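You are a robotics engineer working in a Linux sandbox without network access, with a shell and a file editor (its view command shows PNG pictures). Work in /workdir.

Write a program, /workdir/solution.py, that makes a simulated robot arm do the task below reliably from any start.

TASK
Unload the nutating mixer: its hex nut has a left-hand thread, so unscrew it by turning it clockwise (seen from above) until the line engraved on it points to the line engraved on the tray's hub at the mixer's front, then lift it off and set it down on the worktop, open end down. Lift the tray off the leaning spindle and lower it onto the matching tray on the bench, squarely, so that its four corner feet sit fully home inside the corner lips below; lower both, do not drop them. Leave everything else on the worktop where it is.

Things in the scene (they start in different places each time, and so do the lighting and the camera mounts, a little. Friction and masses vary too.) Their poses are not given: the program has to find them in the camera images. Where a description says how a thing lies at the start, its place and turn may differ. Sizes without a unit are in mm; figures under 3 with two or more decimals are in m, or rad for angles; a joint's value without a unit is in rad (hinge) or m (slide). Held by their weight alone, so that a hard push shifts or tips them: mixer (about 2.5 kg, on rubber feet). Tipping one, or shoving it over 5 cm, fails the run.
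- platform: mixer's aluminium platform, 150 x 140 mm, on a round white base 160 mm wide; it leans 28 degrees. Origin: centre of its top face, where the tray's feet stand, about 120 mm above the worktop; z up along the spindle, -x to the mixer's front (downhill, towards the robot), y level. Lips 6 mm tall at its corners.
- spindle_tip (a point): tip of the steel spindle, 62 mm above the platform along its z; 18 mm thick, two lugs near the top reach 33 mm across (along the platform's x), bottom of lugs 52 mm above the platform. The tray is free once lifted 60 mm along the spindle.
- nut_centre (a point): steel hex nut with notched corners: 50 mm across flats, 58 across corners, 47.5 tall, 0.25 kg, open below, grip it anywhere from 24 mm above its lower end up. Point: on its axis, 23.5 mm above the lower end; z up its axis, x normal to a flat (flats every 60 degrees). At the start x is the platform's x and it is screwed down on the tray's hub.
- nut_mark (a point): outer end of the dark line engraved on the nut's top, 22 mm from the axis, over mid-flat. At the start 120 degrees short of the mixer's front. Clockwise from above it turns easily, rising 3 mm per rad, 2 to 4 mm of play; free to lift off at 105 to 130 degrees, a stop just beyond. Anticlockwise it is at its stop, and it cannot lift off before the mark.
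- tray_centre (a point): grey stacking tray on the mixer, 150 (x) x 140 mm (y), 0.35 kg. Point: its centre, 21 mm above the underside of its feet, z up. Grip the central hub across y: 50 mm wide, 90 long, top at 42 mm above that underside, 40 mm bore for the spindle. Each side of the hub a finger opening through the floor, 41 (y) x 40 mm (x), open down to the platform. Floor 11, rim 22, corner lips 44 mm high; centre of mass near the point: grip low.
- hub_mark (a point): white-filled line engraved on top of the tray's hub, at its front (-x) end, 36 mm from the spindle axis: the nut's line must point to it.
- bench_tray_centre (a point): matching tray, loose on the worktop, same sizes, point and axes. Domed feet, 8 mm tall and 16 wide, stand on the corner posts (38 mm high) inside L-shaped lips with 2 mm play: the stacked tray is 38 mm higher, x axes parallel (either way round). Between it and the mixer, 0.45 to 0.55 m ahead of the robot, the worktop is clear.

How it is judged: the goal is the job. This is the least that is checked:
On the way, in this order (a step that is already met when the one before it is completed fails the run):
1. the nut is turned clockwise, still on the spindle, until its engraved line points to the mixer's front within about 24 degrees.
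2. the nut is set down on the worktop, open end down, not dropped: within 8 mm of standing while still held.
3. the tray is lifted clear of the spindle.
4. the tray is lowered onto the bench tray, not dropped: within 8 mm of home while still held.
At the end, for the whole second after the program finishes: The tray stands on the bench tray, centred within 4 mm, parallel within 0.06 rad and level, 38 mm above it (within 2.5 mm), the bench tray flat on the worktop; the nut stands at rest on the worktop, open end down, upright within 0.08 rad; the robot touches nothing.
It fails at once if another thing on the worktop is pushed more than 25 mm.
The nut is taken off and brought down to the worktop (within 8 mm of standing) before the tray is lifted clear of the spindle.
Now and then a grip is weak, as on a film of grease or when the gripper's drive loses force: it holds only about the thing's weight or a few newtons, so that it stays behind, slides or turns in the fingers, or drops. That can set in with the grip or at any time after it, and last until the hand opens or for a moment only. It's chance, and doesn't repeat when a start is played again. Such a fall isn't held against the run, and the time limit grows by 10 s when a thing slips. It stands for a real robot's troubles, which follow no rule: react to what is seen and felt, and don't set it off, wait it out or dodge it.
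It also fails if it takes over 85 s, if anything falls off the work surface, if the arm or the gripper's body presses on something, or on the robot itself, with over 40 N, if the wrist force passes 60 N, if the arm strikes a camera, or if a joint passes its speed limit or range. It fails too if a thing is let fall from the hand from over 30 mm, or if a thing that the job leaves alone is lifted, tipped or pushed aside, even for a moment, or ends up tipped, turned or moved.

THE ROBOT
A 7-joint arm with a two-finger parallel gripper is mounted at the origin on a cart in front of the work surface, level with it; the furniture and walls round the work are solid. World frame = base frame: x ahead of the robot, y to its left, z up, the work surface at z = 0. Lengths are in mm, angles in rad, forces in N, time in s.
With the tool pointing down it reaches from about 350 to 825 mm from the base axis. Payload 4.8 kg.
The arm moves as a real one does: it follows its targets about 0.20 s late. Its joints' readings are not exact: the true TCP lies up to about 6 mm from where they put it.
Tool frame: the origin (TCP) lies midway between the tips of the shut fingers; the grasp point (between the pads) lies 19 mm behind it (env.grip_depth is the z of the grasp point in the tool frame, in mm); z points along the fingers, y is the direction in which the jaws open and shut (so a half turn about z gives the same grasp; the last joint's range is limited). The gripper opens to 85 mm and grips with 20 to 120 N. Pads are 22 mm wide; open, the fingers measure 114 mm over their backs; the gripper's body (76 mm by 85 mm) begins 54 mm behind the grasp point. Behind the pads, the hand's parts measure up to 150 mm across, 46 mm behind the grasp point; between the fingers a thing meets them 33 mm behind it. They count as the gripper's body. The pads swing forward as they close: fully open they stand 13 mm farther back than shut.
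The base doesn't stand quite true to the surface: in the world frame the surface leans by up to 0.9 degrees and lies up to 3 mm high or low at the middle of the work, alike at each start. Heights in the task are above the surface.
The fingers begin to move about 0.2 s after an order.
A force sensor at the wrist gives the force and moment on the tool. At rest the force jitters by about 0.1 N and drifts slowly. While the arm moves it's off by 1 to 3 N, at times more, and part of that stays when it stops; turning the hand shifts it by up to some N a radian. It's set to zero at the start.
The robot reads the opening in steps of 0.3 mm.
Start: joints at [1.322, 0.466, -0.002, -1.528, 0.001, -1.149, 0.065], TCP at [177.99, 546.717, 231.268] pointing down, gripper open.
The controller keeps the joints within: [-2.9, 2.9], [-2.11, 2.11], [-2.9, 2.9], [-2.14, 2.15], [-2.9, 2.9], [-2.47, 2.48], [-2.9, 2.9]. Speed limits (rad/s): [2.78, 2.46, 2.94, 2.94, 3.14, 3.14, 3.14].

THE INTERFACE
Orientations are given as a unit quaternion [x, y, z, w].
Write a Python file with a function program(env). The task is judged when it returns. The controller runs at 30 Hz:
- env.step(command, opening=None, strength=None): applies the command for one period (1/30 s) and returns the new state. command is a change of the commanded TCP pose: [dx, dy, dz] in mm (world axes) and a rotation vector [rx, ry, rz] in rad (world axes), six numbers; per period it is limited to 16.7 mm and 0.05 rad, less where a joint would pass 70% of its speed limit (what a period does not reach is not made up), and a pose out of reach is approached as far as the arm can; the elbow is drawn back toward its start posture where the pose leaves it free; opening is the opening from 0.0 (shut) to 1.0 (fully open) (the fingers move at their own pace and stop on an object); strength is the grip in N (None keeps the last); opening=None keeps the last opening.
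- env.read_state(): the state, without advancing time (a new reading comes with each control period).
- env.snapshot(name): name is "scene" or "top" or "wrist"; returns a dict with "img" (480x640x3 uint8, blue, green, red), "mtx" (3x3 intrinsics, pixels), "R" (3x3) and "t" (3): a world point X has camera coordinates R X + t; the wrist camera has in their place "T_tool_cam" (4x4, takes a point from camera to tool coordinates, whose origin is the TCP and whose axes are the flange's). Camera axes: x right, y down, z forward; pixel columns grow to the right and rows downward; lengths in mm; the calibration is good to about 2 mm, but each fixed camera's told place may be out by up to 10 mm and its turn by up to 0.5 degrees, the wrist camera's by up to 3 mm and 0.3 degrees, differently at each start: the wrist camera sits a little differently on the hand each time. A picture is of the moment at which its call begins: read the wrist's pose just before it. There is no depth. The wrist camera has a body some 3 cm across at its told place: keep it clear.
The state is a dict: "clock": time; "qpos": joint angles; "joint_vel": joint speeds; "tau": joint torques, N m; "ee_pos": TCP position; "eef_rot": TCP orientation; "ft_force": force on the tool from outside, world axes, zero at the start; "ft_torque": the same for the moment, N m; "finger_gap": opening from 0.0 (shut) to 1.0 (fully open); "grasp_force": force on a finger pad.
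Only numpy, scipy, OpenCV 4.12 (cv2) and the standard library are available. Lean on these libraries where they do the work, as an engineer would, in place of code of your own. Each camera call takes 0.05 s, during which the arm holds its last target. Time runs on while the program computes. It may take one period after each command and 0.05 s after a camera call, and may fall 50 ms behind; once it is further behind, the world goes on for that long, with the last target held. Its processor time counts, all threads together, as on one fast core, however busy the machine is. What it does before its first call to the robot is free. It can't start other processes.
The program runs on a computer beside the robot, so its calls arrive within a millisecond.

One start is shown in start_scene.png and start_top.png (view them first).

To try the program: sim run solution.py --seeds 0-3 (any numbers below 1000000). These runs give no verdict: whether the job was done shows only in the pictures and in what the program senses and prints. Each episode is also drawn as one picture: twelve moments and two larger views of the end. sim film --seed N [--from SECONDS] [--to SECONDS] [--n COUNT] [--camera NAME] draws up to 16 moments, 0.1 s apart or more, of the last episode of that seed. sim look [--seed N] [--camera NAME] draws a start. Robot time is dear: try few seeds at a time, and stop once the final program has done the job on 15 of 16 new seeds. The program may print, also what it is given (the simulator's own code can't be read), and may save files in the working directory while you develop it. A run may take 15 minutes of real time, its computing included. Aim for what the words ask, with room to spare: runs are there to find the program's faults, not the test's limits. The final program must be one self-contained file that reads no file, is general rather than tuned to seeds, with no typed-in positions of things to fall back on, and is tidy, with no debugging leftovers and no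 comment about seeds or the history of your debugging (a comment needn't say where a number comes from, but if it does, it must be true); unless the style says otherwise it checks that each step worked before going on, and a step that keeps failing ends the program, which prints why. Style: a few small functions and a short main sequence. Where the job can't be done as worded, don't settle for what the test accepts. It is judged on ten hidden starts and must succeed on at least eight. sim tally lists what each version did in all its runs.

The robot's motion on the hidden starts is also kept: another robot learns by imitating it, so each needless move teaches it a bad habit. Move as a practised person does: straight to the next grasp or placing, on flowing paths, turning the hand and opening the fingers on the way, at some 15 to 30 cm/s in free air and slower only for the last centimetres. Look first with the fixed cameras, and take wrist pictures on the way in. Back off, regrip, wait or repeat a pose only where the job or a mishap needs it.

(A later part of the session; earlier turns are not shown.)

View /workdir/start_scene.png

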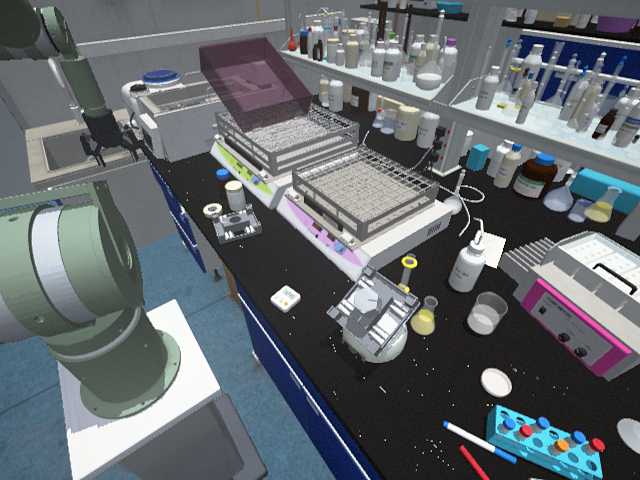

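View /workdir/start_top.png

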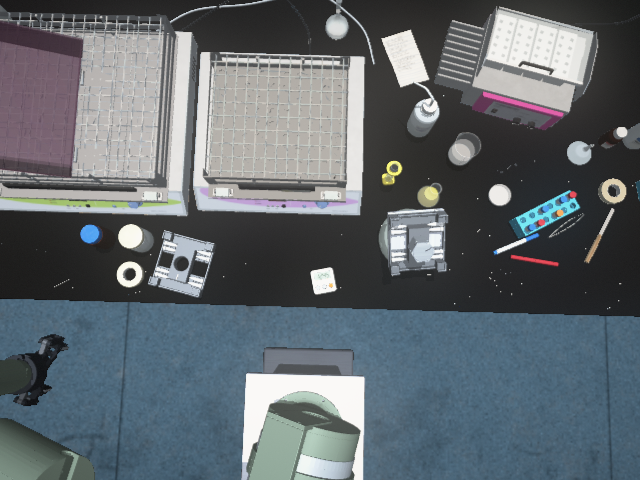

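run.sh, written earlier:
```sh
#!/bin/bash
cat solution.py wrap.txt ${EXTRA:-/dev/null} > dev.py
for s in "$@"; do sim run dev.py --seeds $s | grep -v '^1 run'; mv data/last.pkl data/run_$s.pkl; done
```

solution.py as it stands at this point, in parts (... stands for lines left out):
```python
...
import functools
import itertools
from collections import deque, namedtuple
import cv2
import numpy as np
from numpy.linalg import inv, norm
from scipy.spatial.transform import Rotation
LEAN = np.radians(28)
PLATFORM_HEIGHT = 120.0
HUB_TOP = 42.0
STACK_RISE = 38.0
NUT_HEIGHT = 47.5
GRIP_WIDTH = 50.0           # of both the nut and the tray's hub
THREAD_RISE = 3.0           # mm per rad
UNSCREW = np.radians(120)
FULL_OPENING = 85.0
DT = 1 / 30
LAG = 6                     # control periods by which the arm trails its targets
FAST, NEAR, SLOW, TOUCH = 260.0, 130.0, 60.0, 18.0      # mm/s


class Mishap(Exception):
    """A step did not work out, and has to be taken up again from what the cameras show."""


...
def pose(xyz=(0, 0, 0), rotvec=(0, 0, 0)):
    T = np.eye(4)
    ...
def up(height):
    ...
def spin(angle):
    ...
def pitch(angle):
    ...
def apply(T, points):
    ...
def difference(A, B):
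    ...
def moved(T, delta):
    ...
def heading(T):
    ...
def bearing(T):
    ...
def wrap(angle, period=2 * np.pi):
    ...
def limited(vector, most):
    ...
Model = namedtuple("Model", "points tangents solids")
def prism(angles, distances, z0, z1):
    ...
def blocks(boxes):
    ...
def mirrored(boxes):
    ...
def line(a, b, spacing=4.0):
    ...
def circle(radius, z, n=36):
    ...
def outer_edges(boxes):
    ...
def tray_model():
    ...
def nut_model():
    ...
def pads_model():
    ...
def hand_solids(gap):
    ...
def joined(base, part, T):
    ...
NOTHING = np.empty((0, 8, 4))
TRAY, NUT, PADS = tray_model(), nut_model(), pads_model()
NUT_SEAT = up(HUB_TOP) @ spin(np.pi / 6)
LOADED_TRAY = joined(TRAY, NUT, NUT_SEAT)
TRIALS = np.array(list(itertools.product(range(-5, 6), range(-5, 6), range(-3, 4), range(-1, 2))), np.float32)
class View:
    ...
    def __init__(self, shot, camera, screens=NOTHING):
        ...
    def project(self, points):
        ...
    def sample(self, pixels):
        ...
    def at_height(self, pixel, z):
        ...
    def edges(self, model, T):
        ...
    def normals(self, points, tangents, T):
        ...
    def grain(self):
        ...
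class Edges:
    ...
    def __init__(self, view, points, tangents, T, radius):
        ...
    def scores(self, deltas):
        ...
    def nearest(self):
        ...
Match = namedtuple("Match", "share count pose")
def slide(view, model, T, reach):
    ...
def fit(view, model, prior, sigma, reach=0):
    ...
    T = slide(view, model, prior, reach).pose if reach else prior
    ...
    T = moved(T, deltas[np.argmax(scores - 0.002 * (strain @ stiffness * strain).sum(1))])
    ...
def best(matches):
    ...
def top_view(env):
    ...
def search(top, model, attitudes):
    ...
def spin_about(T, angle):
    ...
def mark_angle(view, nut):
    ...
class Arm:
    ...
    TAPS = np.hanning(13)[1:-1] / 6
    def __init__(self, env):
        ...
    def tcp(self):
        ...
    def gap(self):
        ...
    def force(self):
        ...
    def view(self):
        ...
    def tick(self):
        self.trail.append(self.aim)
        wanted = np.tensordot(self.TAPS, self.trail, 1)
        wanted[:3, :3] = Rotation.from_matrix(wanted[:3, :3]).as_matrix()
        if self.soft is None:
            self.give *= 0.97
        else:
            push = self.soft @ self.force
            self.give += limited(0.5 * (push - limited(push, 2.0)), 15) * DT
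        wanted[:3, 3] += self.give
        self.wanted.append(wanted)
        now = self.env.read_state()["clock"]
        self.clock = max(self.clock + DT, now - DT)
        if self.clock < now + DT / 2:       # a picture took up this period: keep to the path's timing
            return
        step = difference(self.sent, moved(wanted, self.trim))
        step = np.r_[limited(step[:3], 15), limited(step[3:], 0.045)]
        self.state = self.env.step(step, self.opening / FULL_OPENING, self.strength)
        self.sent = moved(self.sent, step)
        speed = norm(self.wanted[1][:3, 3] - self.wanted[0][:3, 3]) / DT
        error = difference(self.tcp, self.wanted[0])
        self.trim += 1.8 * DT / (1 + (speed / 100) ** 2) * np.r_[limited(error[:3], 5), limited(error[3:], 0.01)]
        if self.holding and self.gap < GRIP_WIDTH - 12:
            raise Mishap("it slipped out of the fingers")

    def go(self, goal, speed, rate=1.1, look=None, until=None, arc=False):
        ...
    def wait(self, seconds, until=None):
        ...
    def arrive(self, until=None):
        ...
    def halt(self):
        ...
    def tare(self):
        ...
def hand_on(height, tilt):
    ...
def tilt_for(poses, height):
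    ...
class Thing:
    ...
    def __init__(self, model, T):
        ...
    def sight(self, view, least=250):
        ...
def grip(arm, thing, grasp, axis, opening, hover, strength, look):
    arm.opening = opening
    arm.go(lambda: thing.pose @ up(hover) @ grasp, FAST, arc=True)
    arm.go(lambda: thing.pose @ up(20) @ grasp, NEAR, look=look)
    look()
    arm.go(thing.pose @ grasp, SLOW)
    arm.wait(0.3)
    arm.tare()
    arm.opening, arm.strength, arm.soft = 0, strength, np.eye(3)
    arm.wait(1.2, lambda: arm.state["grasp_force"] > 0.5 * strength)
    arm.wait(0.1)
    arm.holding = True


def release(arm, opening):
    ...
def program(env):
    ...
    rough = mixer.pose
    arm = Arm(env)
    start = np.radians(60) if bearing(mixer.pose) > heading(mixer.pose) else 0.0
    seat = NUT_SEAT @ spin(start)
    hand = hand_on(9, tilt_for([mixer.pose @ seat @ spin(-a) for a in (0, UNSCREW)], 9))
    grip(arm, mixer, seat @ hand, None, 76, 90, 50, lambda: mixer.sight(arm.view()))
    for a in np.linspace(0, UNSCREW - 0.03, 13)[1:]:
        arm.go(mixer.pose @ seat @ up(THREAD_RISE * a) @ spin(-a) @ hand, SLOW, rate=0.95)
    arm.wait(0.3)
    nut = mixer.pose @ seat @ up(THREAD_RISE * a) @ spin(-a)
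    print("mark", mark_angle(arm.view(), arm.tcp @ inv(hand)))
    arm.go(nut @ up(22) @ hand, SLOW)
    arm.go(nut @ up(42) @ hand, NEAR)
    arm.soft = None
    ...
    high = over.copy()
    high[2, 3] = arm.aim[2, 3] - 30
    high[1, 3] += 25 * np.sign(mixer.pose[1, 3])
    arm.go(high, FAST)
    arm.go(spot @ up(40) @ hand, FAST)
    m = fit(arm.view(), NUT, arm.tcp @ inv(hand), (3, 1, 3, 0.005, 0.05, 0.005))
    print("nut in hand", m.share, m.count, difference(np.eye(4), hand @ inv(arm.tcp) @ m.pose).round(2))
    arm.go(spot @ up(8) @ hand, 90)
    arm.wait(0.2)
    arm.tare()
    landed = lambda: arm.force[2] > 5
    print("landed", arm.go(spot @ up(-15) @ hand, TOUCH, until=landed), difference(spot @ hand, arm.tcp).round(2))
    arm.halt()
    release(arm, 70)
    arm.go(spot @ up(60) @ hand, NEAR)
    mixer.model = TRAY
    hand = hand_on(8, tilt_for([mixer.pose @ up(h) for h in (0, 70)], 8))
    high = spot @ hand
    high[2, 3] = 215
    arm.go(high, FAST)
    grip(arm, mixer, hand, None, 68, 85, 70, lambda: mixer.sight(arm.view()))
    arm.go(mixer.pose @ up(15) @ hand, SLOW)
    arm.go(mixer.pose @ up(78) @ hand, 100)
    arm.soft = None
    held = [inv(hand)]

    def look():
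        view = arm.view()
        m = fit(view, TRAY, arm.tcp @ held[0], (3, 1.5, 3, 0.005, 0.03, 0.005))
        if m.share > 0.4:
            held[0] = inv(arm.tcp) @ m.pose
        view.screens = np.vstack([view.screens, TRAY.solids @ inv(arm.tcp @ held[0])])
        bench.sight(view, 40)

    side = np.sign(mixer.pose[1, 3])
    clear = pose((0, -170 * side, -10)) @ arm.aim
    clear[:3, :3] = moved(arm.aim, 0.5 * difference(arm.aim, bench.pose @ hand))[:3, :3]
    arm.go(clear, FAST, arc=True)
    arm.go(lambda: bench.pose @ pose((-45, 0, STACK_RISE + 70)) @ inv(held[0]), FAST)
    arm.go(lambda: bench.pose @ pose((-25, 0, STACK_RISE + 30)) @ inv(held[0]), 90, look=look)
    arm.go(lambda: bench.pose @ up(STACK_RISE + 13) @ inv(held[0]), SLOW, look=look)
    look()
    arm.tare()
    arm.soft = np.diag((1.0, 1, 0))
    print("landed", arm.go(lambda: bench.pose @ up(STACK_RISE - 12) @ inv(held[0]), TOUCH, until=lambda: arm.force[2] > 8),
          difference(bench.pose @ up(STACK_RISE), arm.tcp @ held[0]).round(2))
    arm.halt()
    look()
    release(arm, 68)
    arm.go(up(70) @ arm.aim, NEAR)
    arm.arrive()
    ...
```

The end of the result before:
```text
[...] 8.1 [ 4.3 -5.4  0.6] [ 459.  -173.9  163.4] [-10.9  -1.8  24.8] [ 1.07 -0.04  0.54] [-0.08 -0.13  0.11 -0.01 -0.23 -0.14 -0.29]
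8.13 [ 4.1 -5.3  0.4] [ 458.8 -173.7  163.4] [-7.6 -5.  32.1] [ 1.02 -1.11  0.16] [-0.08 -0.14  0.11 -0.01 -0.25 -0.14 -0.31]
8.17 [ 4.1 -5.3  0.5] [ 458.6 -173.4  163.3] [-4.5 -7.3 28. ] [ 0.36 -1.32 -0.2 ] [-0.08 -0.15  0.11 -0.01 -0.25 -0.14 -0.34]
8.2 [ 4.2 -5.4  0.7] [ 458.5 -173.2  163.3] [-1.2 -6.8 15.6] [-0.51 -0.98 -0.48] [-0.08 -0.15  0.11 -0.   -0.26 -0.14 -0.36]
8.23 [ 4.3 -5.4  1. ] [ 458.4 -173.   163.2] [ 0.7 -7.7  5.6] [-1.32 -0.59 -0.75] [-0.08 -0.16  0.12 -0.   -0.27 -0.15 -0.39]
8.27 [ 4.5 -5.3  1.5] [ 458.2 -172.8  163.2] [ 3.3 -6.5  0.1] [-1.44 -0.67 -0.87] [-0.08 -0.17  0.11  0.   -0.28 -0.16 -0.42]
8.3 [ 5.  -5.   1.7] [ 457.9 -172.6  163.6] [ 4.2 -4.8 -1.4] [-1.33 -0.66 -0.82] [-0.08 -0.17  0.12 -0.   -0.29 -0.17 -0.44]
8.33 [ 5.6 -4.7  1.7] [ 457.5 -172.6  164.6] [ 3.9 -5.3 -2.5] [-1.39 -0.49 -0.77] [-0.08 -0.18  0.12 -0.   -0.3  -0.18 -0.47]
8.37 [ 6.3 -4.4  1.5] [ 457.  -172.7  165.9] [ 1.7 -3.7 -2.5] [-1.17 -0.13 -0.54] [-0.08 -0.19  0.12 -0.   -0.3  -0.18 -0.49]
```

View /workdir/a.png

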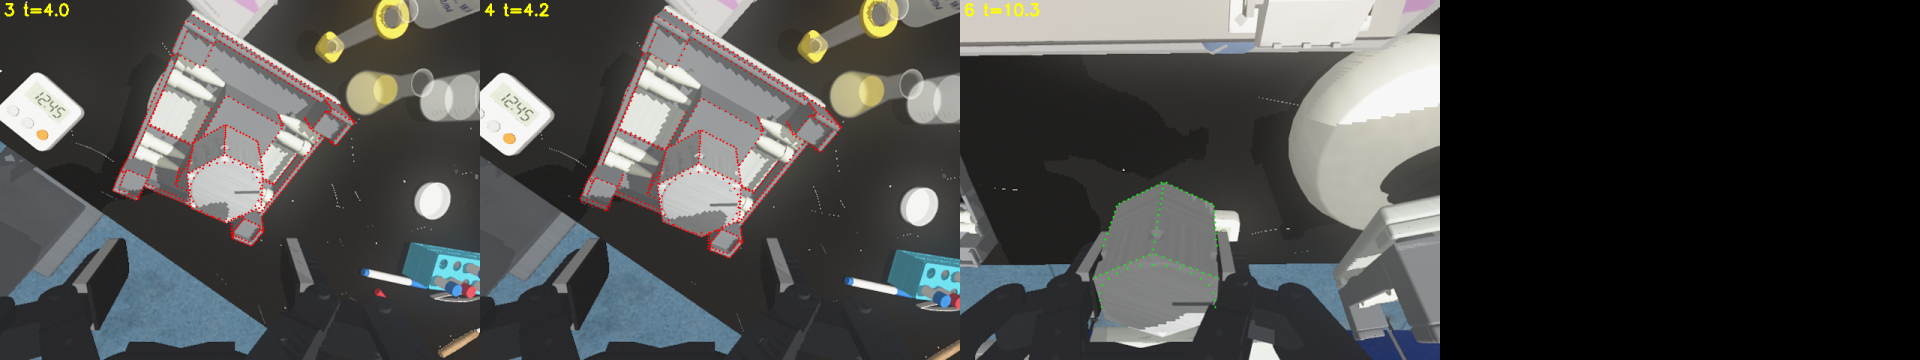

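```bash
cd /workdir; cat > t8.py <<'E'
exec(open('t7.py').read().split('def stop')[0])
def plot(rows,W=1800,H=150):
    ims=[]
    for name,ys,sc in rows:
        im=np.full((H,W,3),255,'u1');cv2.line(im,(0,H//2),(W,H//2),(200,200,200))
        for y,c in zip(ys,[(0,0,255),(0,150,0),(255,0,0)]): cv2.polylines(im,[np.c_[np.linspace(0,W,len(y)),H/2-y/sc*H/2].astype('i4')],False,c,1)
        cv2.putText(im,name,(5,15),0,.5,(0,0,0));cv2.line(im,(0,H-1),(W,H-1),(0,0,0));ims.append(im)
    return np.vstack(ims)
E,J,q,v,a=[np.concatenate(x) for x in zip(*D)]
# joint errors with joint 3 error assumed zero
idx=[0,1,3,4,5,6];dq=np.array([np.linalg.solve(j[:,idx],e) for j,e in zip(J,E)])
cv2.imwrite('a.png',plot([('xyz err 8mm',E.T[:3],8)]+[(f'q{i+1} err .02 (red) vel .6 (green)',[dq[:,k],v[:,i]/30],.02) for k,i in enumerate(idx)]+[('q3 vel',[v[:,2]],.6)]))
E
python3 t8.py
```

View /workdir/a.png

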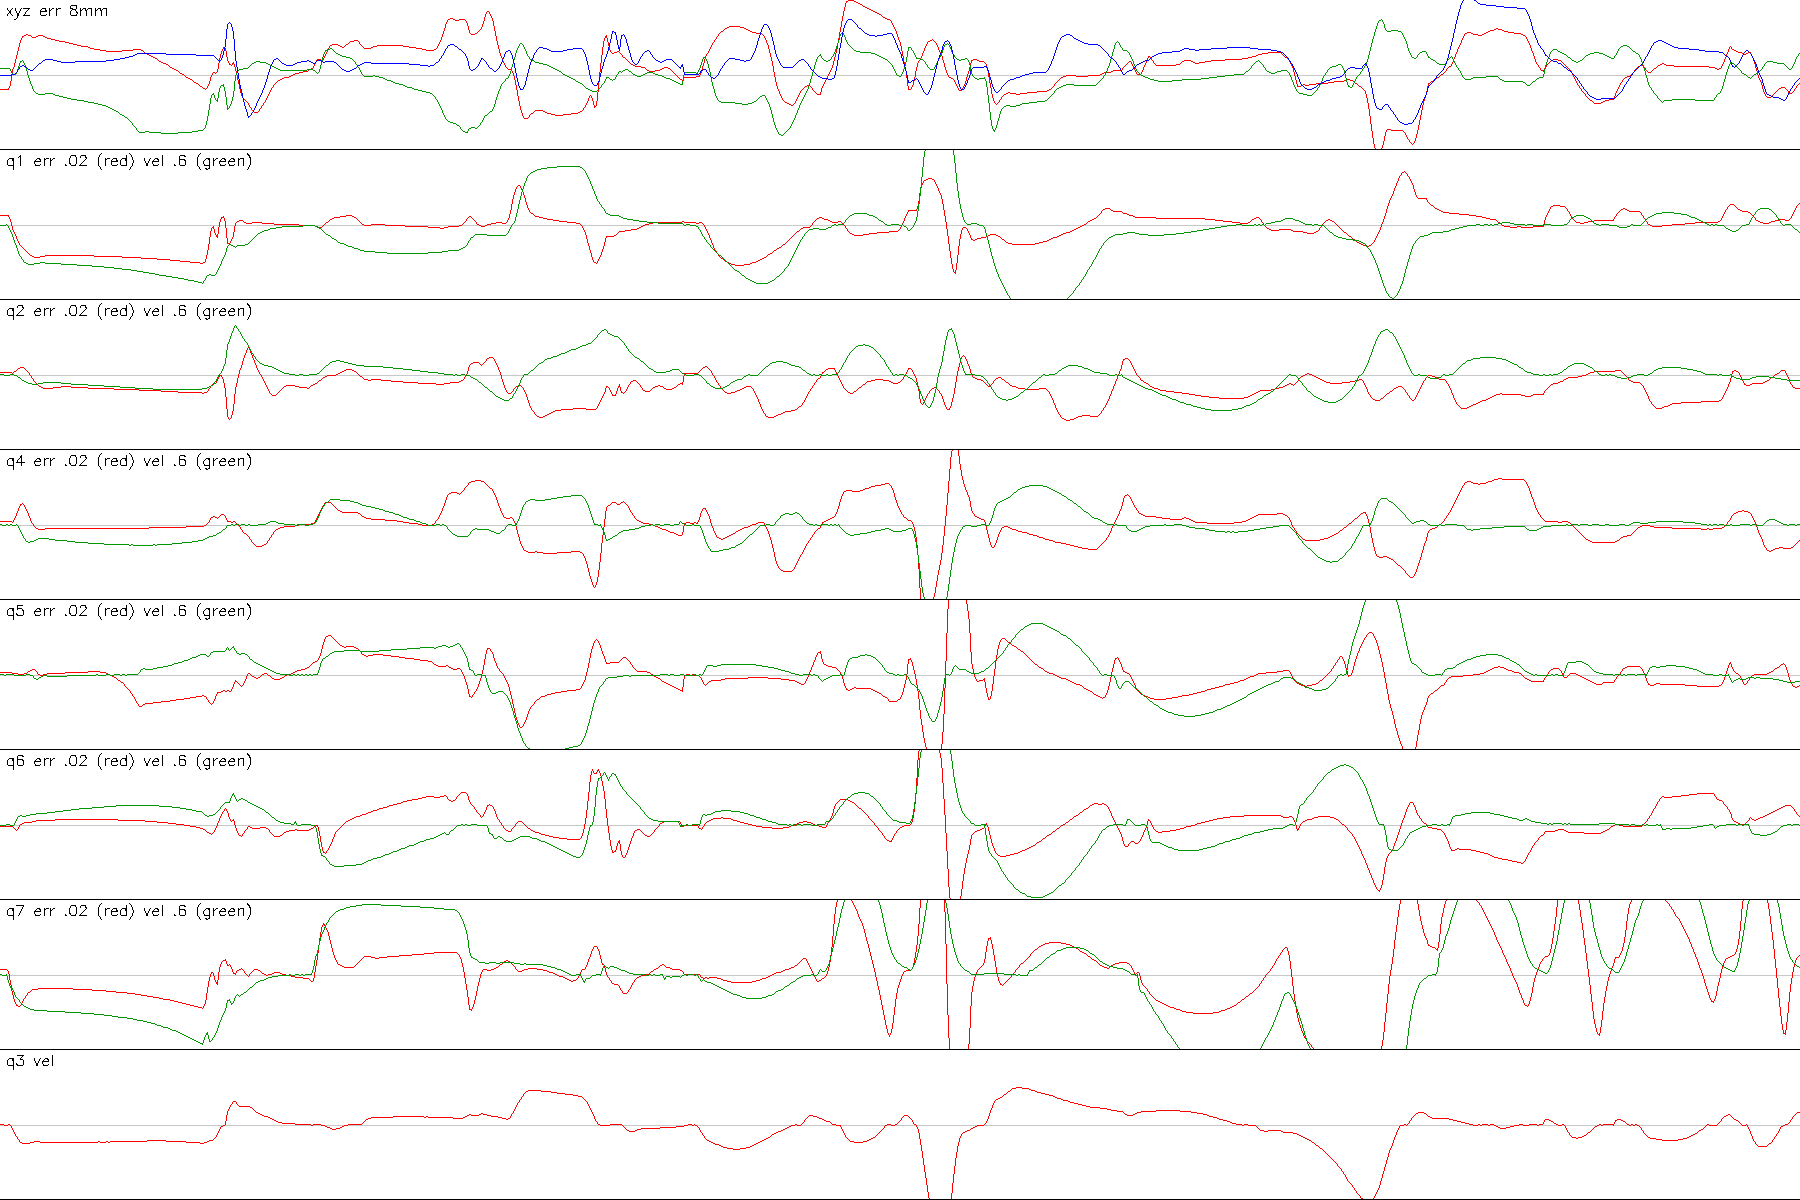

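```bash
cd /workdir; python3 - <<'E'
s=open('solution.py').read()
s=s.replace("260.0, 130.0, 60.0, 18.0","260.0, 130.0, 60.0, 4.0")
s=s.replace("""        speed = norm(self.wanted[1][:3, 3] - self.wanted[0][:3, 3]) / DT
""","""        speed = norm(self.state["joint_vel"][:6])
""").replace("1.8 * DT / (1 + (speed / 100) ** 2)","1.5 * DT / (1 + (speed / 0.15) ** 2)")
s=s.replace("up(THREAD_RISE * a) @ spin(-a) @ hand","up(THREAD_RISE * a + 1) @ spin(-a) @ hand")
s=s.replace("""    arm.go(spot @ up(8) @ hand, 90)
    arm.wait(0.2)
    arm.tare()
    landed = lambda: arm.force[2] > 5
""","""    arm.go(spot @ up(12) @ hand, 90)
    arm.strength = 20
    arm.go(spot @ up(3) @ hand, 30)
    arm.wait(0.2)
    arm.tare()
    landed = lambda: arm.force[2] > 2.5
""").replace("""    arm.halt()
    release(arm, 70)""","""    arm.halt()
    arm.wait(0.4)
    release(arm, 70)""")
s=s.replace("arm.go(mixer.pose @ up(15) @ hand, SLOW)","arm.go(mixer.pose @ pose((1, 0, 16)) @ hand, 30)")
s=s.replace("""    look()
    arm.tare()
    arm.soft = np.diag((1.0, 1, 0))
""","""    look()
    arm.strength = 20
    arm.soft = np.diag((1.0, 1, 0))
    arm.tare()
    arm.go(lambda: bench.pose @ up(STACK_RISE + 3) @ inv(held[0]), 15, look=look)
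""").replace("arm.force[2] > 8","arm.force[2] > 4")
open('solution.py','w').write(s)
E
./run.sh 1; python3 an.py 1 fs 10.8 99 4
```

View /workdir/a.png

```text
seed 1: ran (24.51 s, 0.12 s of it while the program computed)
  peaks (forces smoothed over 0.04 s; joint_speed as a share of its limit): {'wrist_N': 25.0, 'joint_speed': 0.57}
  printed:
    mark (np.float64(4.71238898038469), np.float32(2.7830925))
    nut in hand 0.4376826832864109 87 [-0.97  0.12 -0.2  -0.    0.    0.  ]
    landed True [-2.55  0.31  1.64 -0.    0.    0.  ]
    landed True [-0.3  -1.17  0.17 -0.    0.    0.  ]
    end [0. 0. 0. 0. 0. 0.]
seed 1 drawn, picture: /workdir/pics/film_21_1.png
7 14.28 TRAY 0.58 423 [ 488.6 -178.9  112.5   16.6  -27.     0.5] d [ 0.4 -1.8 -0.3 -0.   0.1  1.3]
8 14.66 TRAY 0.59 501 [ 489.1 -178.5  112.8   16.5  -27.     0.5] d [ 0.6  0.4  0.3  0.   0.  -0. ]
9 14.81 TRAY 0.57 462 [ 489.1 -178.6  112.8   16.6  -27.     0.6] d [ 0.  -0.   0.1  0.  -0.   0. ]
10 18.96 TRAY 0.22 287 [422.8 186.6 126.3  -0.8  -4.    0.7] d [-0.9  0.4  1.5  0.  -0.4  0.3]
10 18.96 TRAY 0.63 208 [453.3 274.3  -6.2  -3.6   0.7  -0.1] d [-0.9  0.3  1.  -0.1  0.7 -0.4]
11 19.38 TRAY 0.24 287 [416.  267.4 101.1  -2.9  -0.3   0. ] d [-1.   0.4  1.5  0.  -0.2  0.3]
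11 19.38 TRAY 0.61 193 [453.6 273.9  -6.4  -3.6   0.9  -0. ] d [ 0.3 -0.4 -0.3  0.1  0.2 -0. ]
12 19.49 TRAY 0.21 287 [416.6 273.4  90.8  -3.4  -0.2  -0.1] d [-1.   0.5  1.2  0.  -0.8  0. ]
12 19.49 TRAY 0.61 196 [453.6 273.9  -6.5  -3.6   1.1   0. ] d [ 0.  -0.  -0.1  0.   0.1  0. ]
13 19.88 TRAY 0.21 287 [430.1 278.5  63.5  -3.7   1.1   0. ] d [-2.   0.5  1.4  0.1 -0.2 -0. ]
13 19.88 TRAY 0.52 169 [453.6 273.6  -5.9  -3.5   1.2  -0. ] d [-0.  -0.3  0.6 -0.1  0.2  0. ]
14 20.02 TRAY 0.22 287 [438.1 277.1  56.4  -3.5   1.1   0.1] d [-0.8  0.4  1.5  0.1 -0.5  0.3]
14 20.02 TRAY 0.69 173 [453.5 273.7  -6.   -3.5   1.3   0. ] d [-0.1  0.1 -0.1  0.1  0.  -0. ]
15 20.07 TRAY 0.22 287 [440.4 277.1  54.9  -3.4   0.9   0.1] d [-0.7  0.3  1.4  0.1 -0.6  0.4]
15 20.07 TRAY 0.66 172 [453.5 273.8  -6.2  -3.6   1.2   0.1] d [ 0.   0.1 -0.2  0.1 -0.  -0. ]
16 20.46 TRAY 0.18 287 [456.  277.3  46.6  -3.6   1.3   0.2] d [ 2.4  0.2  1.4  0.  -0.3  0.2]
16 20.46 TRAY 0.64 160 [453.6 273.8  -6.   -3.5   0.9  -0.1] d [ 0.1 -0.   0.2 -0.3 -0.3  0. ]
17 21.77 TRAY 0.27 287 [453.6 273.   33.7  -3.1   0.9  -0.3] d [-0.4  0.3  1.6  0.  -0.   0.3]
17 21.77 TRAY 0.19 144 [452.7 274.8  -1.5  -2.9   1.1  -0.1] d [-0.9  1.1  4.5  0.   0.2  0.6]
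18 23.16 TRAY 0.41 483 [450.1 273.5  31.8  -3.    1.   -0. ] d [-4.1 -0.3 -0.2  0.1  0.1  0.6]
10.91 [499.  19.  23.] err [-1.1  1.1  0.4] trim [-1.7  1.1 -1.2] give [-0.1  0.2  0.2] F [ 0.1  0.1 -2.7] M [-0.   -0.32 -0.01] gap 49.2 gf 53  [ 0.1  -1.62 -1.04  0.13]
11.04 [499.  19.  16.] err [-0.9  1.3  1. ] trim [-1.6  1.  -1.3] give [-0.1  0.2  0.1] F [-0.5 -0.5 -2.5] M [ 0.01 -0.33 -0.01] gap 49.2 gf 53  [ 0.1  -1.63 -1.02  0.13]
11.18 [499.  19.  11.] err [-0.7  1.1  0.5] trim [-1.5  0.8 -1.4] give [-0.1  0.2  0.1] F [-0.3 -0.3  0.7] M [ 0.   -0.32 -0.  ] gap 49.2 gf 53  [ 0.09 -1.63 -1.01  0.13]
11.31 [498.  18.   7.] err [-1.1  0.5  0.4] trim [-1.4  0.7 -1.5] give [-0.1  0.1  0.1] F [-0.3  0.   0.5] M [ 0.01 -0.33  0.  ] gap 49.2 gf 53  [ 0.09 -1.63 -1.01  0.13]
11.44 [498.  18.   6.] err [-1.7 -0.2 -0.4] trim [-1.1  0.6 -1.5] give [-0.   0.1  0.1] F [-0.  -0.7  0.4] M [ 0.01 -0.33  0.01] gap 49.2 gf 53  [ 0.09 -1.63 -1.01  0.13]
11.57 [497.  18.   5.] err [-2.1 -0.4 -0.7] trim [-0.8  0.7 -1.4] give [-0.   0.1  0.1] F [ 0.1 -0.4  0.6] M [ 0.01 -0.33  0.01] gap 49.2 gf 53  [ 0.09 -1.63 -1.01  0.12]
11.71 [497.  18.   5.] err [-2.6  0.2 -0.7] trim [-0.3  0.7 -1.3] give [0. 0. 0.] F [ 4.3  1.3 23.1] M [ 0.58 -0.23 -0.1 ] gap 49.2 gf 56  [ 0.08 -1.63 -1.01  0.12]
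11.84 [497.  18.   5.] err [-2.9  0.2 -0.2] trim [ 0.2  0.7 -1.2] give [0. 0. 0.] F [ 3.9 -0.8 20.8] M [ 0.23 -0.31 -0.02] gap 49.2 gf 56  [ 0.08 -1.63 -1.    0.12]
11.97 [496.  18.   5.] err [-0.7  0.   0. ] trim [ 0.5  0.7 -1.1] give [0. 0. 0.] F [ 1.7 -1.3  9.7] M [-0.03 -0.37  0.  ] gap 49.2 gf 55  [ 0.08 -1.63 -1.    0.12]
12.11 [496.  18.   5.] err [-0.9  0.1 -0. ] trim [ 0.7  0.7 -1.1] give [0. 0. 0.] F [ 5.1  0.2 24.8] M [ 0.43 -0.34 -0.06] gap 49.2 gf 56  [ 0.08 -1.63 -1.    0.12]
12.24 [496.  18.   5.] err [-1.2  0.  -0. ] trim [ 0.9  0.6 -1.1] give [0. 0. 0.] F [ 4.8  0.2 24.1] M [ 0.37 -0.33 -0.05] gap 49.2 gf 56  [ 0.08 -1.63 -1.    0.12]
12.38 [495.  18.   4.] err [-1.9  0.2 -0.5] trim [ 1.2  0.6 -1.1] give [0. 0. 0.] F [ 0.1 -0.7  3.3] M [-0.01 -0.21 -0.  ] gap 62.2 gf 0  [ 0.08 -1.63 -1.    0.12]
12.51 [495.  19.   4.] err [-1.9  0.5 -1.2] trim [ 1.6  0.6 -0.9] give [0. 0. 0.] F [-0.6 -0.1  4. ] M [ 0.   -0.19 -0.  ] gap 69.9 gf 0  [ 0.07 -1.62 -1.    0.11]
12.64 [498.  19.   4.] err [ 0.9  0.9 -1.2] trim [ 1.7  0.4 -0.7] give [0. 0. 0.] F [0.2 0.2 3.1] M [ 0.01 -0.25  0.01] gap 69.9 gf 0  [ 0.07 -1.62 -1.01  0.11]
12.78 [496.  19.  12.] err [-1.6  0.7 -2.5] trim [ 1.7  0.4 -0.6] give [0. 0. 0.] F [-0.7 -0.4  2.8] M [ 0.01 -0.2   0.  ] gap 69.9 gf 0  [ 0.07 -1.61 -1.03  0.11]
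12.91 [499.  19.  30.] err [ 0.1  0.6 -1. ] trim [ 1.8  0.3 -0.5] give [0. 0. 0.] F [ 0.7 -0.2  2.7] M [-0.01 -0.2  -0.  ] gap 69.9 gf 0  [ 0.07 -1.61 -1.06  0.11]
13.04 [503.  19.  52.] err [3.5 0.8 3.6] trim [ 1.7  0.3 -0.5] give [0. 0. 0.] F [-0.4  0.2  4. ] M [ 0.   -0.21  0.  ] gap 69.9 gf 0  [ 0.07 -1.6  -1.08  0.11]
13.18 [507.  19.  74.] err [6.8 1.1 6.3] trim [ 1.6  0.3 -0.6] give [0. 0. 0.] F [-0.3  1.3  3.2] M [-0.01 -0.18  0.  ] gap 69.9 gf 0  [ 0.06 -1.6  -1.1   0.11]
13.31 [511.  19. 104.] err [9.9 1.2 6. ] trim [ 1.5  0.3 -0.7] give [0. 0. 0.] F [1.2 1.  2.3] M [-0.   -0.17  0.  ] gap 69.9 gf 0  [ 0.05 -1.61 -1.11  0.1 ]
13.44 [511.  19. 139.] err [9.3 1.1 6.8] trim [ 1.5  0.3 -0.7] give [0. 0. 0.] F [-1.7 -1.1  2.2] M [ 0.   -0.11  0.01] gap 69.9 gf 0  [ 0.04 -1.63 -1.12  0.1 ]
13.57 [513.  19. 176.] err [9.9 1.1 8.7] trim [ 1.4  0.3 -0.8] give [0. 0. 0.] F [-0.7 -0.6  3.6] M [ 0.01 -0.07 -0.02] gap 69.9 gf 0  [ 0.02 -1.65 -1.13  0.1 ]
13.71 [512.  15. 205.] err [ 8.9 -1.6  6.5] trim [ 1.4  0.3 -0.8] give [0. 0. 0.] F [-1.4 -0.   3.4] M [0.01 0.01 0.01] gap 67.9 gf 0  [ 0.01 -1.66 -1.13  0.07]
13.84 [512.  -1. 218.] err [ 9.7 -0.1  5.4] trim [ 1.3  0.3 -0.8] give [0. 0. 0.] F [0.4 0.8 2.5] M [ 0.06 -0.03  0.  ] gap 67.9 gf 0  [-0.01 -1.71 -1.08 -0.  ]
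13.97 [507. -31. 217.] err [8.2 2.2 6.7] trim [ 1.3  0.3 -0.8] give [0. 0. 0.] F [0.  0.5 3.8] M [-0.    0.02 -0.  ] gap 67.9 gf 0  [-0.04 -1.78 -0.99 -0.12]
14.11 [499. -65. 214.] err [7.1 2.5 6.7] trim [ 1.3  0.3 -0.9] give [0. 0. 0.] F [ 0.3 -0.7  3.5] M [-0.02  0.07  0.  ] gap 67.9 gf 0  [-0.06 -1.85 -0.9  -0.28]
14.24 [490. -98. 211.] err [6.9 2.9 6.9] trim [ 1.3  0.3 -0.9] give [0. 0. 0.] F [-0.4 -0.4  4.7] M [-0.03  0.13 -0.  ] gap 67.9 gf 0  [-0.08 -1.91 -0.81 -0.47]
14.43 [ 474. -140.  207.] err [8.6 9.  8.1] trim [ 1.3  0.3 -0.9] give [0. 0. 0.] F [-0.2 -0.6  2.5] M [-0.09  0.23  0.  ] gap 67.9 gf 0  [-0.08 -1.97 -0.74 -0.77]
14.56 [ 466. -164.  204.] err [12.6 12.9  8.8] trim [ 1.3  0.2 -0.9] give [0. 0. 0.] F [-1.1  0.5  2. ] M [-0.1   0.27  0.  ] gap 67.9 gf 0  [-0.08 -1.99 -0.71 -0.96]
14.74 [ 467. -179.  194.] err [14.3  8.8 10.8] trim [ 1.3  0.2 -0.9] give [0. 0. 0.] F [-0.5 -1.2  3.5] M [-0.1   0.25 -0.  ] gap 67.9 gf 0  [-0.07 -2.01 -0.67 -1.09]
14.93 [ 474. -176.  172.] err [10.7  9.3 11.3] trim [ 1.2  0.2 -1. ] give [0. 0. 0.] F [-0.5 -0.7  3. ] M [-0.06  0.23  0.01] gap 67.9 gf 0  [-0.05 -2.01 -0.63 -1.13]
15.06 [ 478. -173.  151.] err [ 7.  11.   5.4] trim [ 1.1  0.1 -1. ] give [0. 0. 0.] F [0.  0.4 2.9] M [-0.07  0.25  0.01] gap 67.9 gf 0  [-0.04 -2.02 -0.6  -1.15]
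15.19 [ 482. -171.  135.] err [ 5.2 11.3 -0.4] trim [ 1.  -0.  -1.1] give [0. 0. 0.] F [-0.4 -1.4  2.3] M [-0.25  0.19 -0.05] gap 67.9 gf 0  [-0.02 -2.02 -0.57 -1.16]
15.32 [ 486. -171.  127.] err [ 5.5 10.6 -0.8] trim [ 0.9 -0.3 -1. ] give [0. 0. 0.] F [-0.1 -0.4  2.1] M [-0.07  0.23  0.  ] gap 67.9 gf 0  [-0.01 -2.02 -0.55 -1.17]
15.46 [ 489. -171.  124.] err [5.7 9.8 2.3] trim [ 0.6 -0.8 -1.1] give [0. 0. 0.] F [-0.4  0.3 -0.6] M [-0.08  0.22 -0.01] gap 67.9 gf 0 S [-0.01 -2.02 -0.54 -1.18]
15.59 [ 489. -171.  122.] err [4.9 9.5 2.6] trim [ 0.3 -1.5 -1.3] give [0. 0. 0.] F [-0.9  0.5 -1.1] M [-0.07  0.25 -0.  ] gap 67.9 gf 0 S [-0.   -2.02 -0.53 -1.18]
15.72 [ 490. -173.  122.] err [5.5 7.3 2.3] trim [-0.2 -2.3 -1.5] give [-0. -0.  0.] F [ -0.5 -20.3  14.3] M [-3.56 -0.84 -1.3 ] gap 55.2 gf 10 S [-0.   -2.02 -0.53 -1.19]
15.86 [ 490. -175.  122.] err [5.8 5.2 2.5] trim [-0.7 -2.8 -1.7] give [-0.2 -0.7  1. ] F [-8.2 -0.7 18.3] M [ 0.3   0.34 -0.07] gap 49.2 gf 70 S [-0.   -2.02 -0.53 -1.19]
15.99 [ 490. -175.  122.] err [5.9 5.2 2. ] trim [-1.4 -3.4 -2. ] give [-0.6 -0.6  2.1] F [-5.5  4.8 16.9] M [1.3  0.15 0.15] gap 49.2 gf 70 S [-0.   -2.02 -0.53 -1.2 ]
16.12 [ 490. -176.  122.] err [6.  4.7 0.8] trim [-2.1 -4.  -2.1] give [-0.7 -0.3  3.2] F [ 5.8  5.5 20.8] M [ 1.4  -2.   -0.17] gap 49.2 gf 70 S [ 0.   -2.02 -0.53 -1.21]
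16.26 [ 489. -176.  122.] err [ 5.6  4.5 -0.6] trim [-2.8 -4.6 -2.2] give [-0.2  0.   4.2] F [10.7  3.1  4.8] M [ 0.58 -2.06 -0.21] gap 48.8 gf 72 S [ 0.   -2.02 -0.53 -1.21]
16.39 [ 487. -174.  124.] err [ 4.2  6.2 -2.4] trim [-3.3 -5.  -2.1] give [0.1 0.1 4.3] F [-0.2  0.5 -4.3] M [-0.2   0.4   0.01] gap 48.8 gf 73 S [ 0.   -2.02 -0.54 -1.21]
16.52 [ 484. -173.  129.] err [ 2.3  7.8 -2.4] trim [-3.6 -5.5 -1.9] give [0.1 0.1 4.1] F [-1.   0.9 -5.4] M [-0.13  0.51  0.02] gap 48.8 gf 73 S [-0.   -2.03 -0.55 -1.21]
16.66 [ 482. -175.  134.] err [ 1.7  6.  -0.2] trim [-3.7 -6.1 -1.8] give [0.2 0.3 3.9] F [ 6.1  2.4 -2.2] M [ 0.16 -0.68  0.02] gap 48.8 gf 76 S [-0.01 -2.03 -0.56 -1.21]
16.79 [ 479. -176.  140.] err [1.  5.6 1.4] trim [-3.9 -6.6 -1.8] give [0.5 0.4 3.8] F [ 6.6  2.6 -2.9] M [ 0.2  -0.75  0.  ] gap 48.8 gf 76 S [-0.01 -2.03 -0.58 -1.21]
16.93 [ 474. -178.  148.] err [0.1 5.6 0.6] trim [-3.9 -6.9 -1.9] give [0.9 0.5 3.6] F [ 8.2  3.1 -2.3] M [ 0.28 -0.99  0.03] gap 48.8 gf 76 S [-0.02 -2.03 -0.6  -1.21]
17.06 [ 468. -179.  158.] err [-0.5  5.7 -0.5] trim [-3.9 -7.2 -1.9] give [1.3 0.7 3.5] F [ 7.4  2.8 -2.4] M [ 0.3  -1.08  0.02] gap 48.8 gf 76 S [-0.03 -2.03 -0.62 -1.21]
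17.19 [ 461. -180.  169.] err [-2.2  6.1 -1.2] trim [-3.9 -7.3 -1.9] give [1.2 0.7 3.2] F [-0.2  1.8 -5.5] M [-0.13  0.45  0.  ] gap 48.8 gf 76  [-0.04 -2.03 -0.65 -1.2 ]
17.32 [ 453. -183.  179.] err [-4.   5.2 -2.5] trim [-3.8 -7.5 -1.8] give [1.1 0.6 2.8] F [-1.5 -0.3 -6. ] M [-0.2   0.56 -0.01] gap 48.8 gf 76  [-0.05 -2.02 -0.68 -1.18]
17.46 [ 453. -178.  188.] err [-0.9  4.3 -1.7] trim [-3.7 -7.6 -1.8] give [1.  0.5 2.5] F [-1.  -1.3 -3.8] M [-0.31  0.52 -0.04] gap 48.8 gf 76  [-0.06 -2.02 -0.68 -1.09]
17.59 [ 458. -153.  192.] err [1.6 3.  2.2] trim [-3.7 -7.6 -1.8] give [0.9 0.5 2.2] F [-0.8  0.8 -4.3] M [-0.17  0.4  -0.02] gap 48.8 gf 76  [-0.07 -2.03 -0.68 -0.93]
17.73 [ 460. -118.  190.] err [0.9 3.2 2.5] trim [-3.7 -7.6 -1.8] give [0.8 0.4 2. ] F [-0.   3.  -4.6] M [-0.08  0.39  0.01] gap 48.8 gf 76  [-0.08 -2.04 -0.68 -0.73]
17.86 [462. -84. 188.] err [3.  2.8 3.3] trim [-3.7 -7.6 -1.8] give [0.7 0.4 1.7] F [ 2.2  0.6 -3.4] M [-0.13  0.21 -0.01] gap 48.8 gf 76  [-0.09 -2.04 -0.68 -0.53]
17.99 [460. -50. 188.] err [3.9 3.2 5.1] trim [-3.7 -7.7 -1.8] give [0.6 0.3 1.5] F [-0.2  1.  -4.2] M [-0.03  0.24  0.  ] gap 48.8 gf 76  [-0.09 -2.04 -0.7  -0.34]
18.12 [456. -18. 184.] err [4.7 2.3 5.3] trim [-3.8 -7.7 -1.8] give [0.5 0.3 1.4] F [-0.6  0.6 -3.7] M [-0.04  0.21 -0.01] gap 48.8 gf 76  [-0.09 -2.04 -0.72 -0.18]
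18.26 [452.  14. 178.] err [5.4 0.9 5.7] trim [-3.8 -7.7 -1.9] give [0.5 0.3 1.2] F [ 0.6  0.8 -3.6] M [-0.06  0.16 -0.02] gap 48.8 gf 76  [-0.09 -2.04 -0.73 -0.05]
18.39 [445.  47. 169.] err [3.3 0.8 4.4] trim [-3.8 -7.7 -1.9] give [0.4 0.2 1.1] F [ 1.2  0.6 -4.5] M [-0.02  0.1  -0.  ] gap 48.8 gf 76  [-0.08 -2.04 -0.74  0.07]
18.52 [435.  79. 158.] err [-1.5 -0.4  1.8] trim [-3.8 -7.7 -1.9] give [0.4 0.2 0.9] F [-2.1  0.8 -3.6] M [-0.04  0.16 -0.  ] gap 48.8 gf 76  [-0.07 -2.04 -0.75  0.18]
18.66 [431. 112. 150.] err [-1.  -0.8  1.8] trim [-3.8 -7.7 -2. ] give [0.3 0.2 0.8] F [-0.5  0.  -4.7] M [-0.02  0.05 -0.  ] gap 48.8 gf 76  [-0.05 -2.02 -0.76  0.28]
18.79 [427. 146. 143.] err [-0.2 -0.9  2.1] trim [-3.8 -7.7 -2. ] give [0.3 0.2 0.7] F [-1.3  1.4 -3.5] M [-0.01  0.03  0.  ] gap 48.8 gf 76  [-0.04 -1.99 -0.78  0.38]
18.93 [423. 178. 135.] err [ 0.6 -1.7  2.2] trim [-3.8 -7.7 -2. ] give [0.3 0.1 0.7] F [-0.7  0.8 -3.9] M [-0.02 -0.02 -0.01] gap 48.8 gf 76  [-0.02 -1.96 -0.8   0.46]
19.11 [418. 220. 124.] err [ 2.2 -1.5  1.6] trim [-3.8 -7.6 -2. ] give [0.2 0.1 0.6] F [-0.9  0.6 -5.4] M [ 0.01 -0.07  0.  ] gap 48.8 gf 76  [-0.   -1.91 -0.83  0.56]
19.24 [415. 247. 117.] err [ 3.8 -6.5  2.2] trim [-3.9 -7.6 -2.1] give [0.2 0.1 0.5] F [ 0.   1.4 -4. ] M [ 0.08 -0.06 -0.01] gap 48.8 gf 76  [ 0.01 -1.87 -0.85  0.62]
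19.38 [416. 267. 108.] err [ 5.1 -6.5  1.4] trim [-3.9 -7.5 -2.1] give [0.2 0.1 0.4] F [-0.7  1.1 -4.1] M [ 0.12 -0.1  -0.01] gap 48.8 gf 76  [ 0.02 -1.83 -0.86  0.65]
19.61 [417. 276.  89.] err [-2.  -0.6  0.7] trim [-4.  -7.3 -2.1] give [0.1 0.1 0.4] F [-1.6  0.8 -4.4] M [ 0.02 -0.08 -0.  ] gap 48.8 gf 76  [ 0.03 -1.81 -0.86  0.65]
19.74 [423. 279.  79.] err [-1.3  2.7  1.8] trim [-3.9 -7.4 -2.2] give [0.1 0.1 0.3] F [-1.1  0.3 -4.2] M [ 0.03 -0.12 -0.01] gap 48.8 gf 76  [ 0.03 -1.79 -0.84  0.65]
19.88 [431. 278.  70.] err [0.4 2.5 0.5] trim [-3.9 -7.5 -2.2] give [0.1 0.1 0.3] F [-0.1  0.7 -4.9] M [-0.   -0.15 -0.01] gap 48.8 gf 76  [ 0.03 -1.78 -0.84  0.64]
20.16 [444. 277.  60.] err [ 2.   2.5 -1.3] trim [-4.  -7.7 -2.1] give [0.1 0.1 0.2] F [0.4 0.6 0.9] M [-0.   -0.17  0.01] gap 48.8 gf 76 S [ 0.04 -1.75 -0.83  0.62]
20.29 [448. 278.  57.] err [0.1 3.4 0.8] trim [-4.1 -8.1 -2.1] give [0.1 0.1 0.2] F [0.4 0.2 0.3] M [-0.01 -0.12 -0.01] gap 48.8 gf 76 S [ 0.04 -1.74 -0.83  0.62]
20.43 [452. 277.  54.] err [-0.4  3.6  0.7] trim [-4.1 -8.5 -2.2] give [0.1 0.1 0.2] F [ 1.6  0.5 -0. ] M [-0.02 -0.18  0.01] gap 48.8 gf 76 S [ 0.04 -1.73 -0.83  0.61]
20.61 [453. 277.  50.] err [-0.9  3.3 -0.5] trim [-4.  -9.1 -2.2] give [0.1 0.1 0.2] F [ 0.2 -0.8  0.6] M [-0.02 -0.13 -0.  ] gap 48.8 gf 76 S [ 0.04 -1.73 -0.83  0.61]
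20.74 [454. 277.  49.] err [0.9 3.6 0.3] trim [-3.9 -9.7 -2.1] give [0.1 0.1 0.2] F [ 0.1 -0.3  1.1] M [ 0.   -0.14 -0.01] gap 48.8 gf 76 S [ 0.04 -1.73 -0.82  0.61]
20.88 [457. 276.  48.] err [3.6 2.1 1.3] trim [ -4.2 -10.3  -2.2] give [0.1 0.1 0.2] F [-0.1 -1.1  0.2] M [-0.03 -0.15  0.  ] gap 48.8 gf 76 S [ 0.03 -1.73 -0.81  0.61]
21.01 [458. 275.  46.] err [5.1 1.1 1.7] trim [ -4.9 -10.5  -2.5] give [0.1 0.1 0.2] F [1.1 0.4 0.9] M [ 0.   -0.18  0.  ] gap 48.8 gf 76 S [ 0.03 -1.73 -0.81  0.61]
21.14 [456. 275.  44.] err [2.4 0.8 0.7] trim [ -5.6 -10.7  -2.7] give [0.1 0.1 0.2] F [ 2.3 -0.1  3.4] M [ 0.14 -0.23 -0.05] gap 48.8 gf 77 S [ 0.03 -1.74 -0.8   0.61]
21.27 [453. 274.  42.] err [ 0.2 -0.1 -0.2] trim [ -5.8 -10.8  -2.8] give [0.1 0.1 0.2] F [1.8 0.5 1.7] M [ 0.01 -0.25  0.01] gap 48.8 gf 77 S [ 0.02 -1.74 -0.8   0.61]
21.41 [453. 273.  42.] err [-0.4 -0.6 -0.3] trim [ -5.8 -10.7  -2.7] give [0.1 0.1 0.2] F [1.7 0.1 1.6] M [ 0.02 -0.27 -0.  ] gap 48.8 gf 77 S [ 0.02 -1.74 -0.8   0.61]
21.54 [453. 273.  41.] err [-0.4 -1.  -0.3] trim [ -5.7 -10.6  -2.6] give [0.1 0.1 0.2] F [1.6 0.3 1.6] M [ 0.01 -0.27  0.  ] gap 48.8 gf 77 S [ 0.02 -1.74 -0.8   0.61]
21.68 [453. 273.  41.] err [-0.3 -1.3 -0.4] trim [ -5.6 -10.3  -2.6] give [0.1 0.1 0.2] F [1.4 0.3 1.9] M [ 0.08 -0.25 -0.02] gap 48.8 gf 77 S [ 0.02 -1.74 -0.8   0.61]
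21.86 [452. 273.  40.] err [-0.8 -0.9 -0.5] trim [ -5.6 -10.1  -2.5] give [0. 0. 0.] F [ 2.2 -1.2  7.3] M [-0.2  0.   0.1] gap 48.8 gf 77  [ 0.02 -1.74 -0.8   0.6 ]
21.99 [452. 273.  40.] err [-0.9 -1.  -0.1] trim [-5.4 -9.9 -2.4] give [0. 0. 0.] F [3.3 0.1 8.6] M [ 0.2  -0.09 -0.07] gap 48.8 gf 77  [ 0.02 -1.74 -0.8   0.6 ]
22.12 [452. 273.  40.] err [-0.8  0.4 -0.4] trim [-5.3 -9.9 -2.4] give [0. 0. 0.] F [0.4 0.1 4.6] M [ 0.01 -0.07 -0.  ] gap 61.9 gf 0  [ 0.02 -1.74 -0.8   0.6 ]
22.26 [452. 273.  40.] err [-0.9  0.3 -0.4] trim [ -5.1 -10.   -2.3] give [0. 0. 0.] F [0.7 0.3 4.6] M [ 0.   -0.06 -0.  ] gap 67.9 gf 0  [ 0.02 -1.74 -0.8   0.6 ]
22.39 [451. 272.  40.] err [-1.8 -0.5 -1. ] trim [ -4.9 -10.   -2.2] give [0. 0. 0.] F [1.  0.4 4.4] M [ 0.01 -0.08  0.01] gap 67.9 gf 0  [ 0.01 -1.74 -0.8   0.6 ]
22.52 [446. 269.  46.] err [-6.8 -3.9 -4.1] trim [-4.7 -9.9 -2. ] give [0. 0. 0.] F [-0.2 -0.8  4.1] M [-0.02 -0.05 -0.  ] gap 67.9 gf 0  [ 0.01 -1.74 -0.82  0.6 ]
22.66 [448. 270.  64.] err [-4.9 -2.8 -2.4] trim [-4.5 -9.8 -2. ] give [0. 0. 0.] F [ 0.7 -1.2  4.8] M [ 0.   -0.06 -0.01] gap 67.9 gf 0  [ 0.01 -1.73 -0.86  0.6 ]
22.79 [453. 273.  87.] err [0.1 0.4 3.3] trim [-4.5 -9.8 -2. ] give [0. 0. 0.] F [0.3 0.2 4.8] M [ 0.02 -0.06 -0.  ] gap 67.9 gf 0  [ 0.01 -1.72 -0.89  0.6 ]
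22.93 [454. 274. 104.] err [1.7 1.5 3.7] trim [-4.5 -9.8 -2.1] give [0. 0. 0.] F [0.8 0.4 5.4] M [-0.   -0.05 -0.  ] gap 67.9 gf 0  [ 0.01 -1.71 -0.92  0.6 ]
23.06 [454. 274. 110.] err [1.4 1.2 1. ] trim [ -4.7 -10.   -2.4] give [0. 0. 0.] F [0.1 0.5 4.9] M [ 0.01 -0.05  0.01] gap 67.9 gf 0  [ 0.01 -1.7  -0.93  0.61]
```

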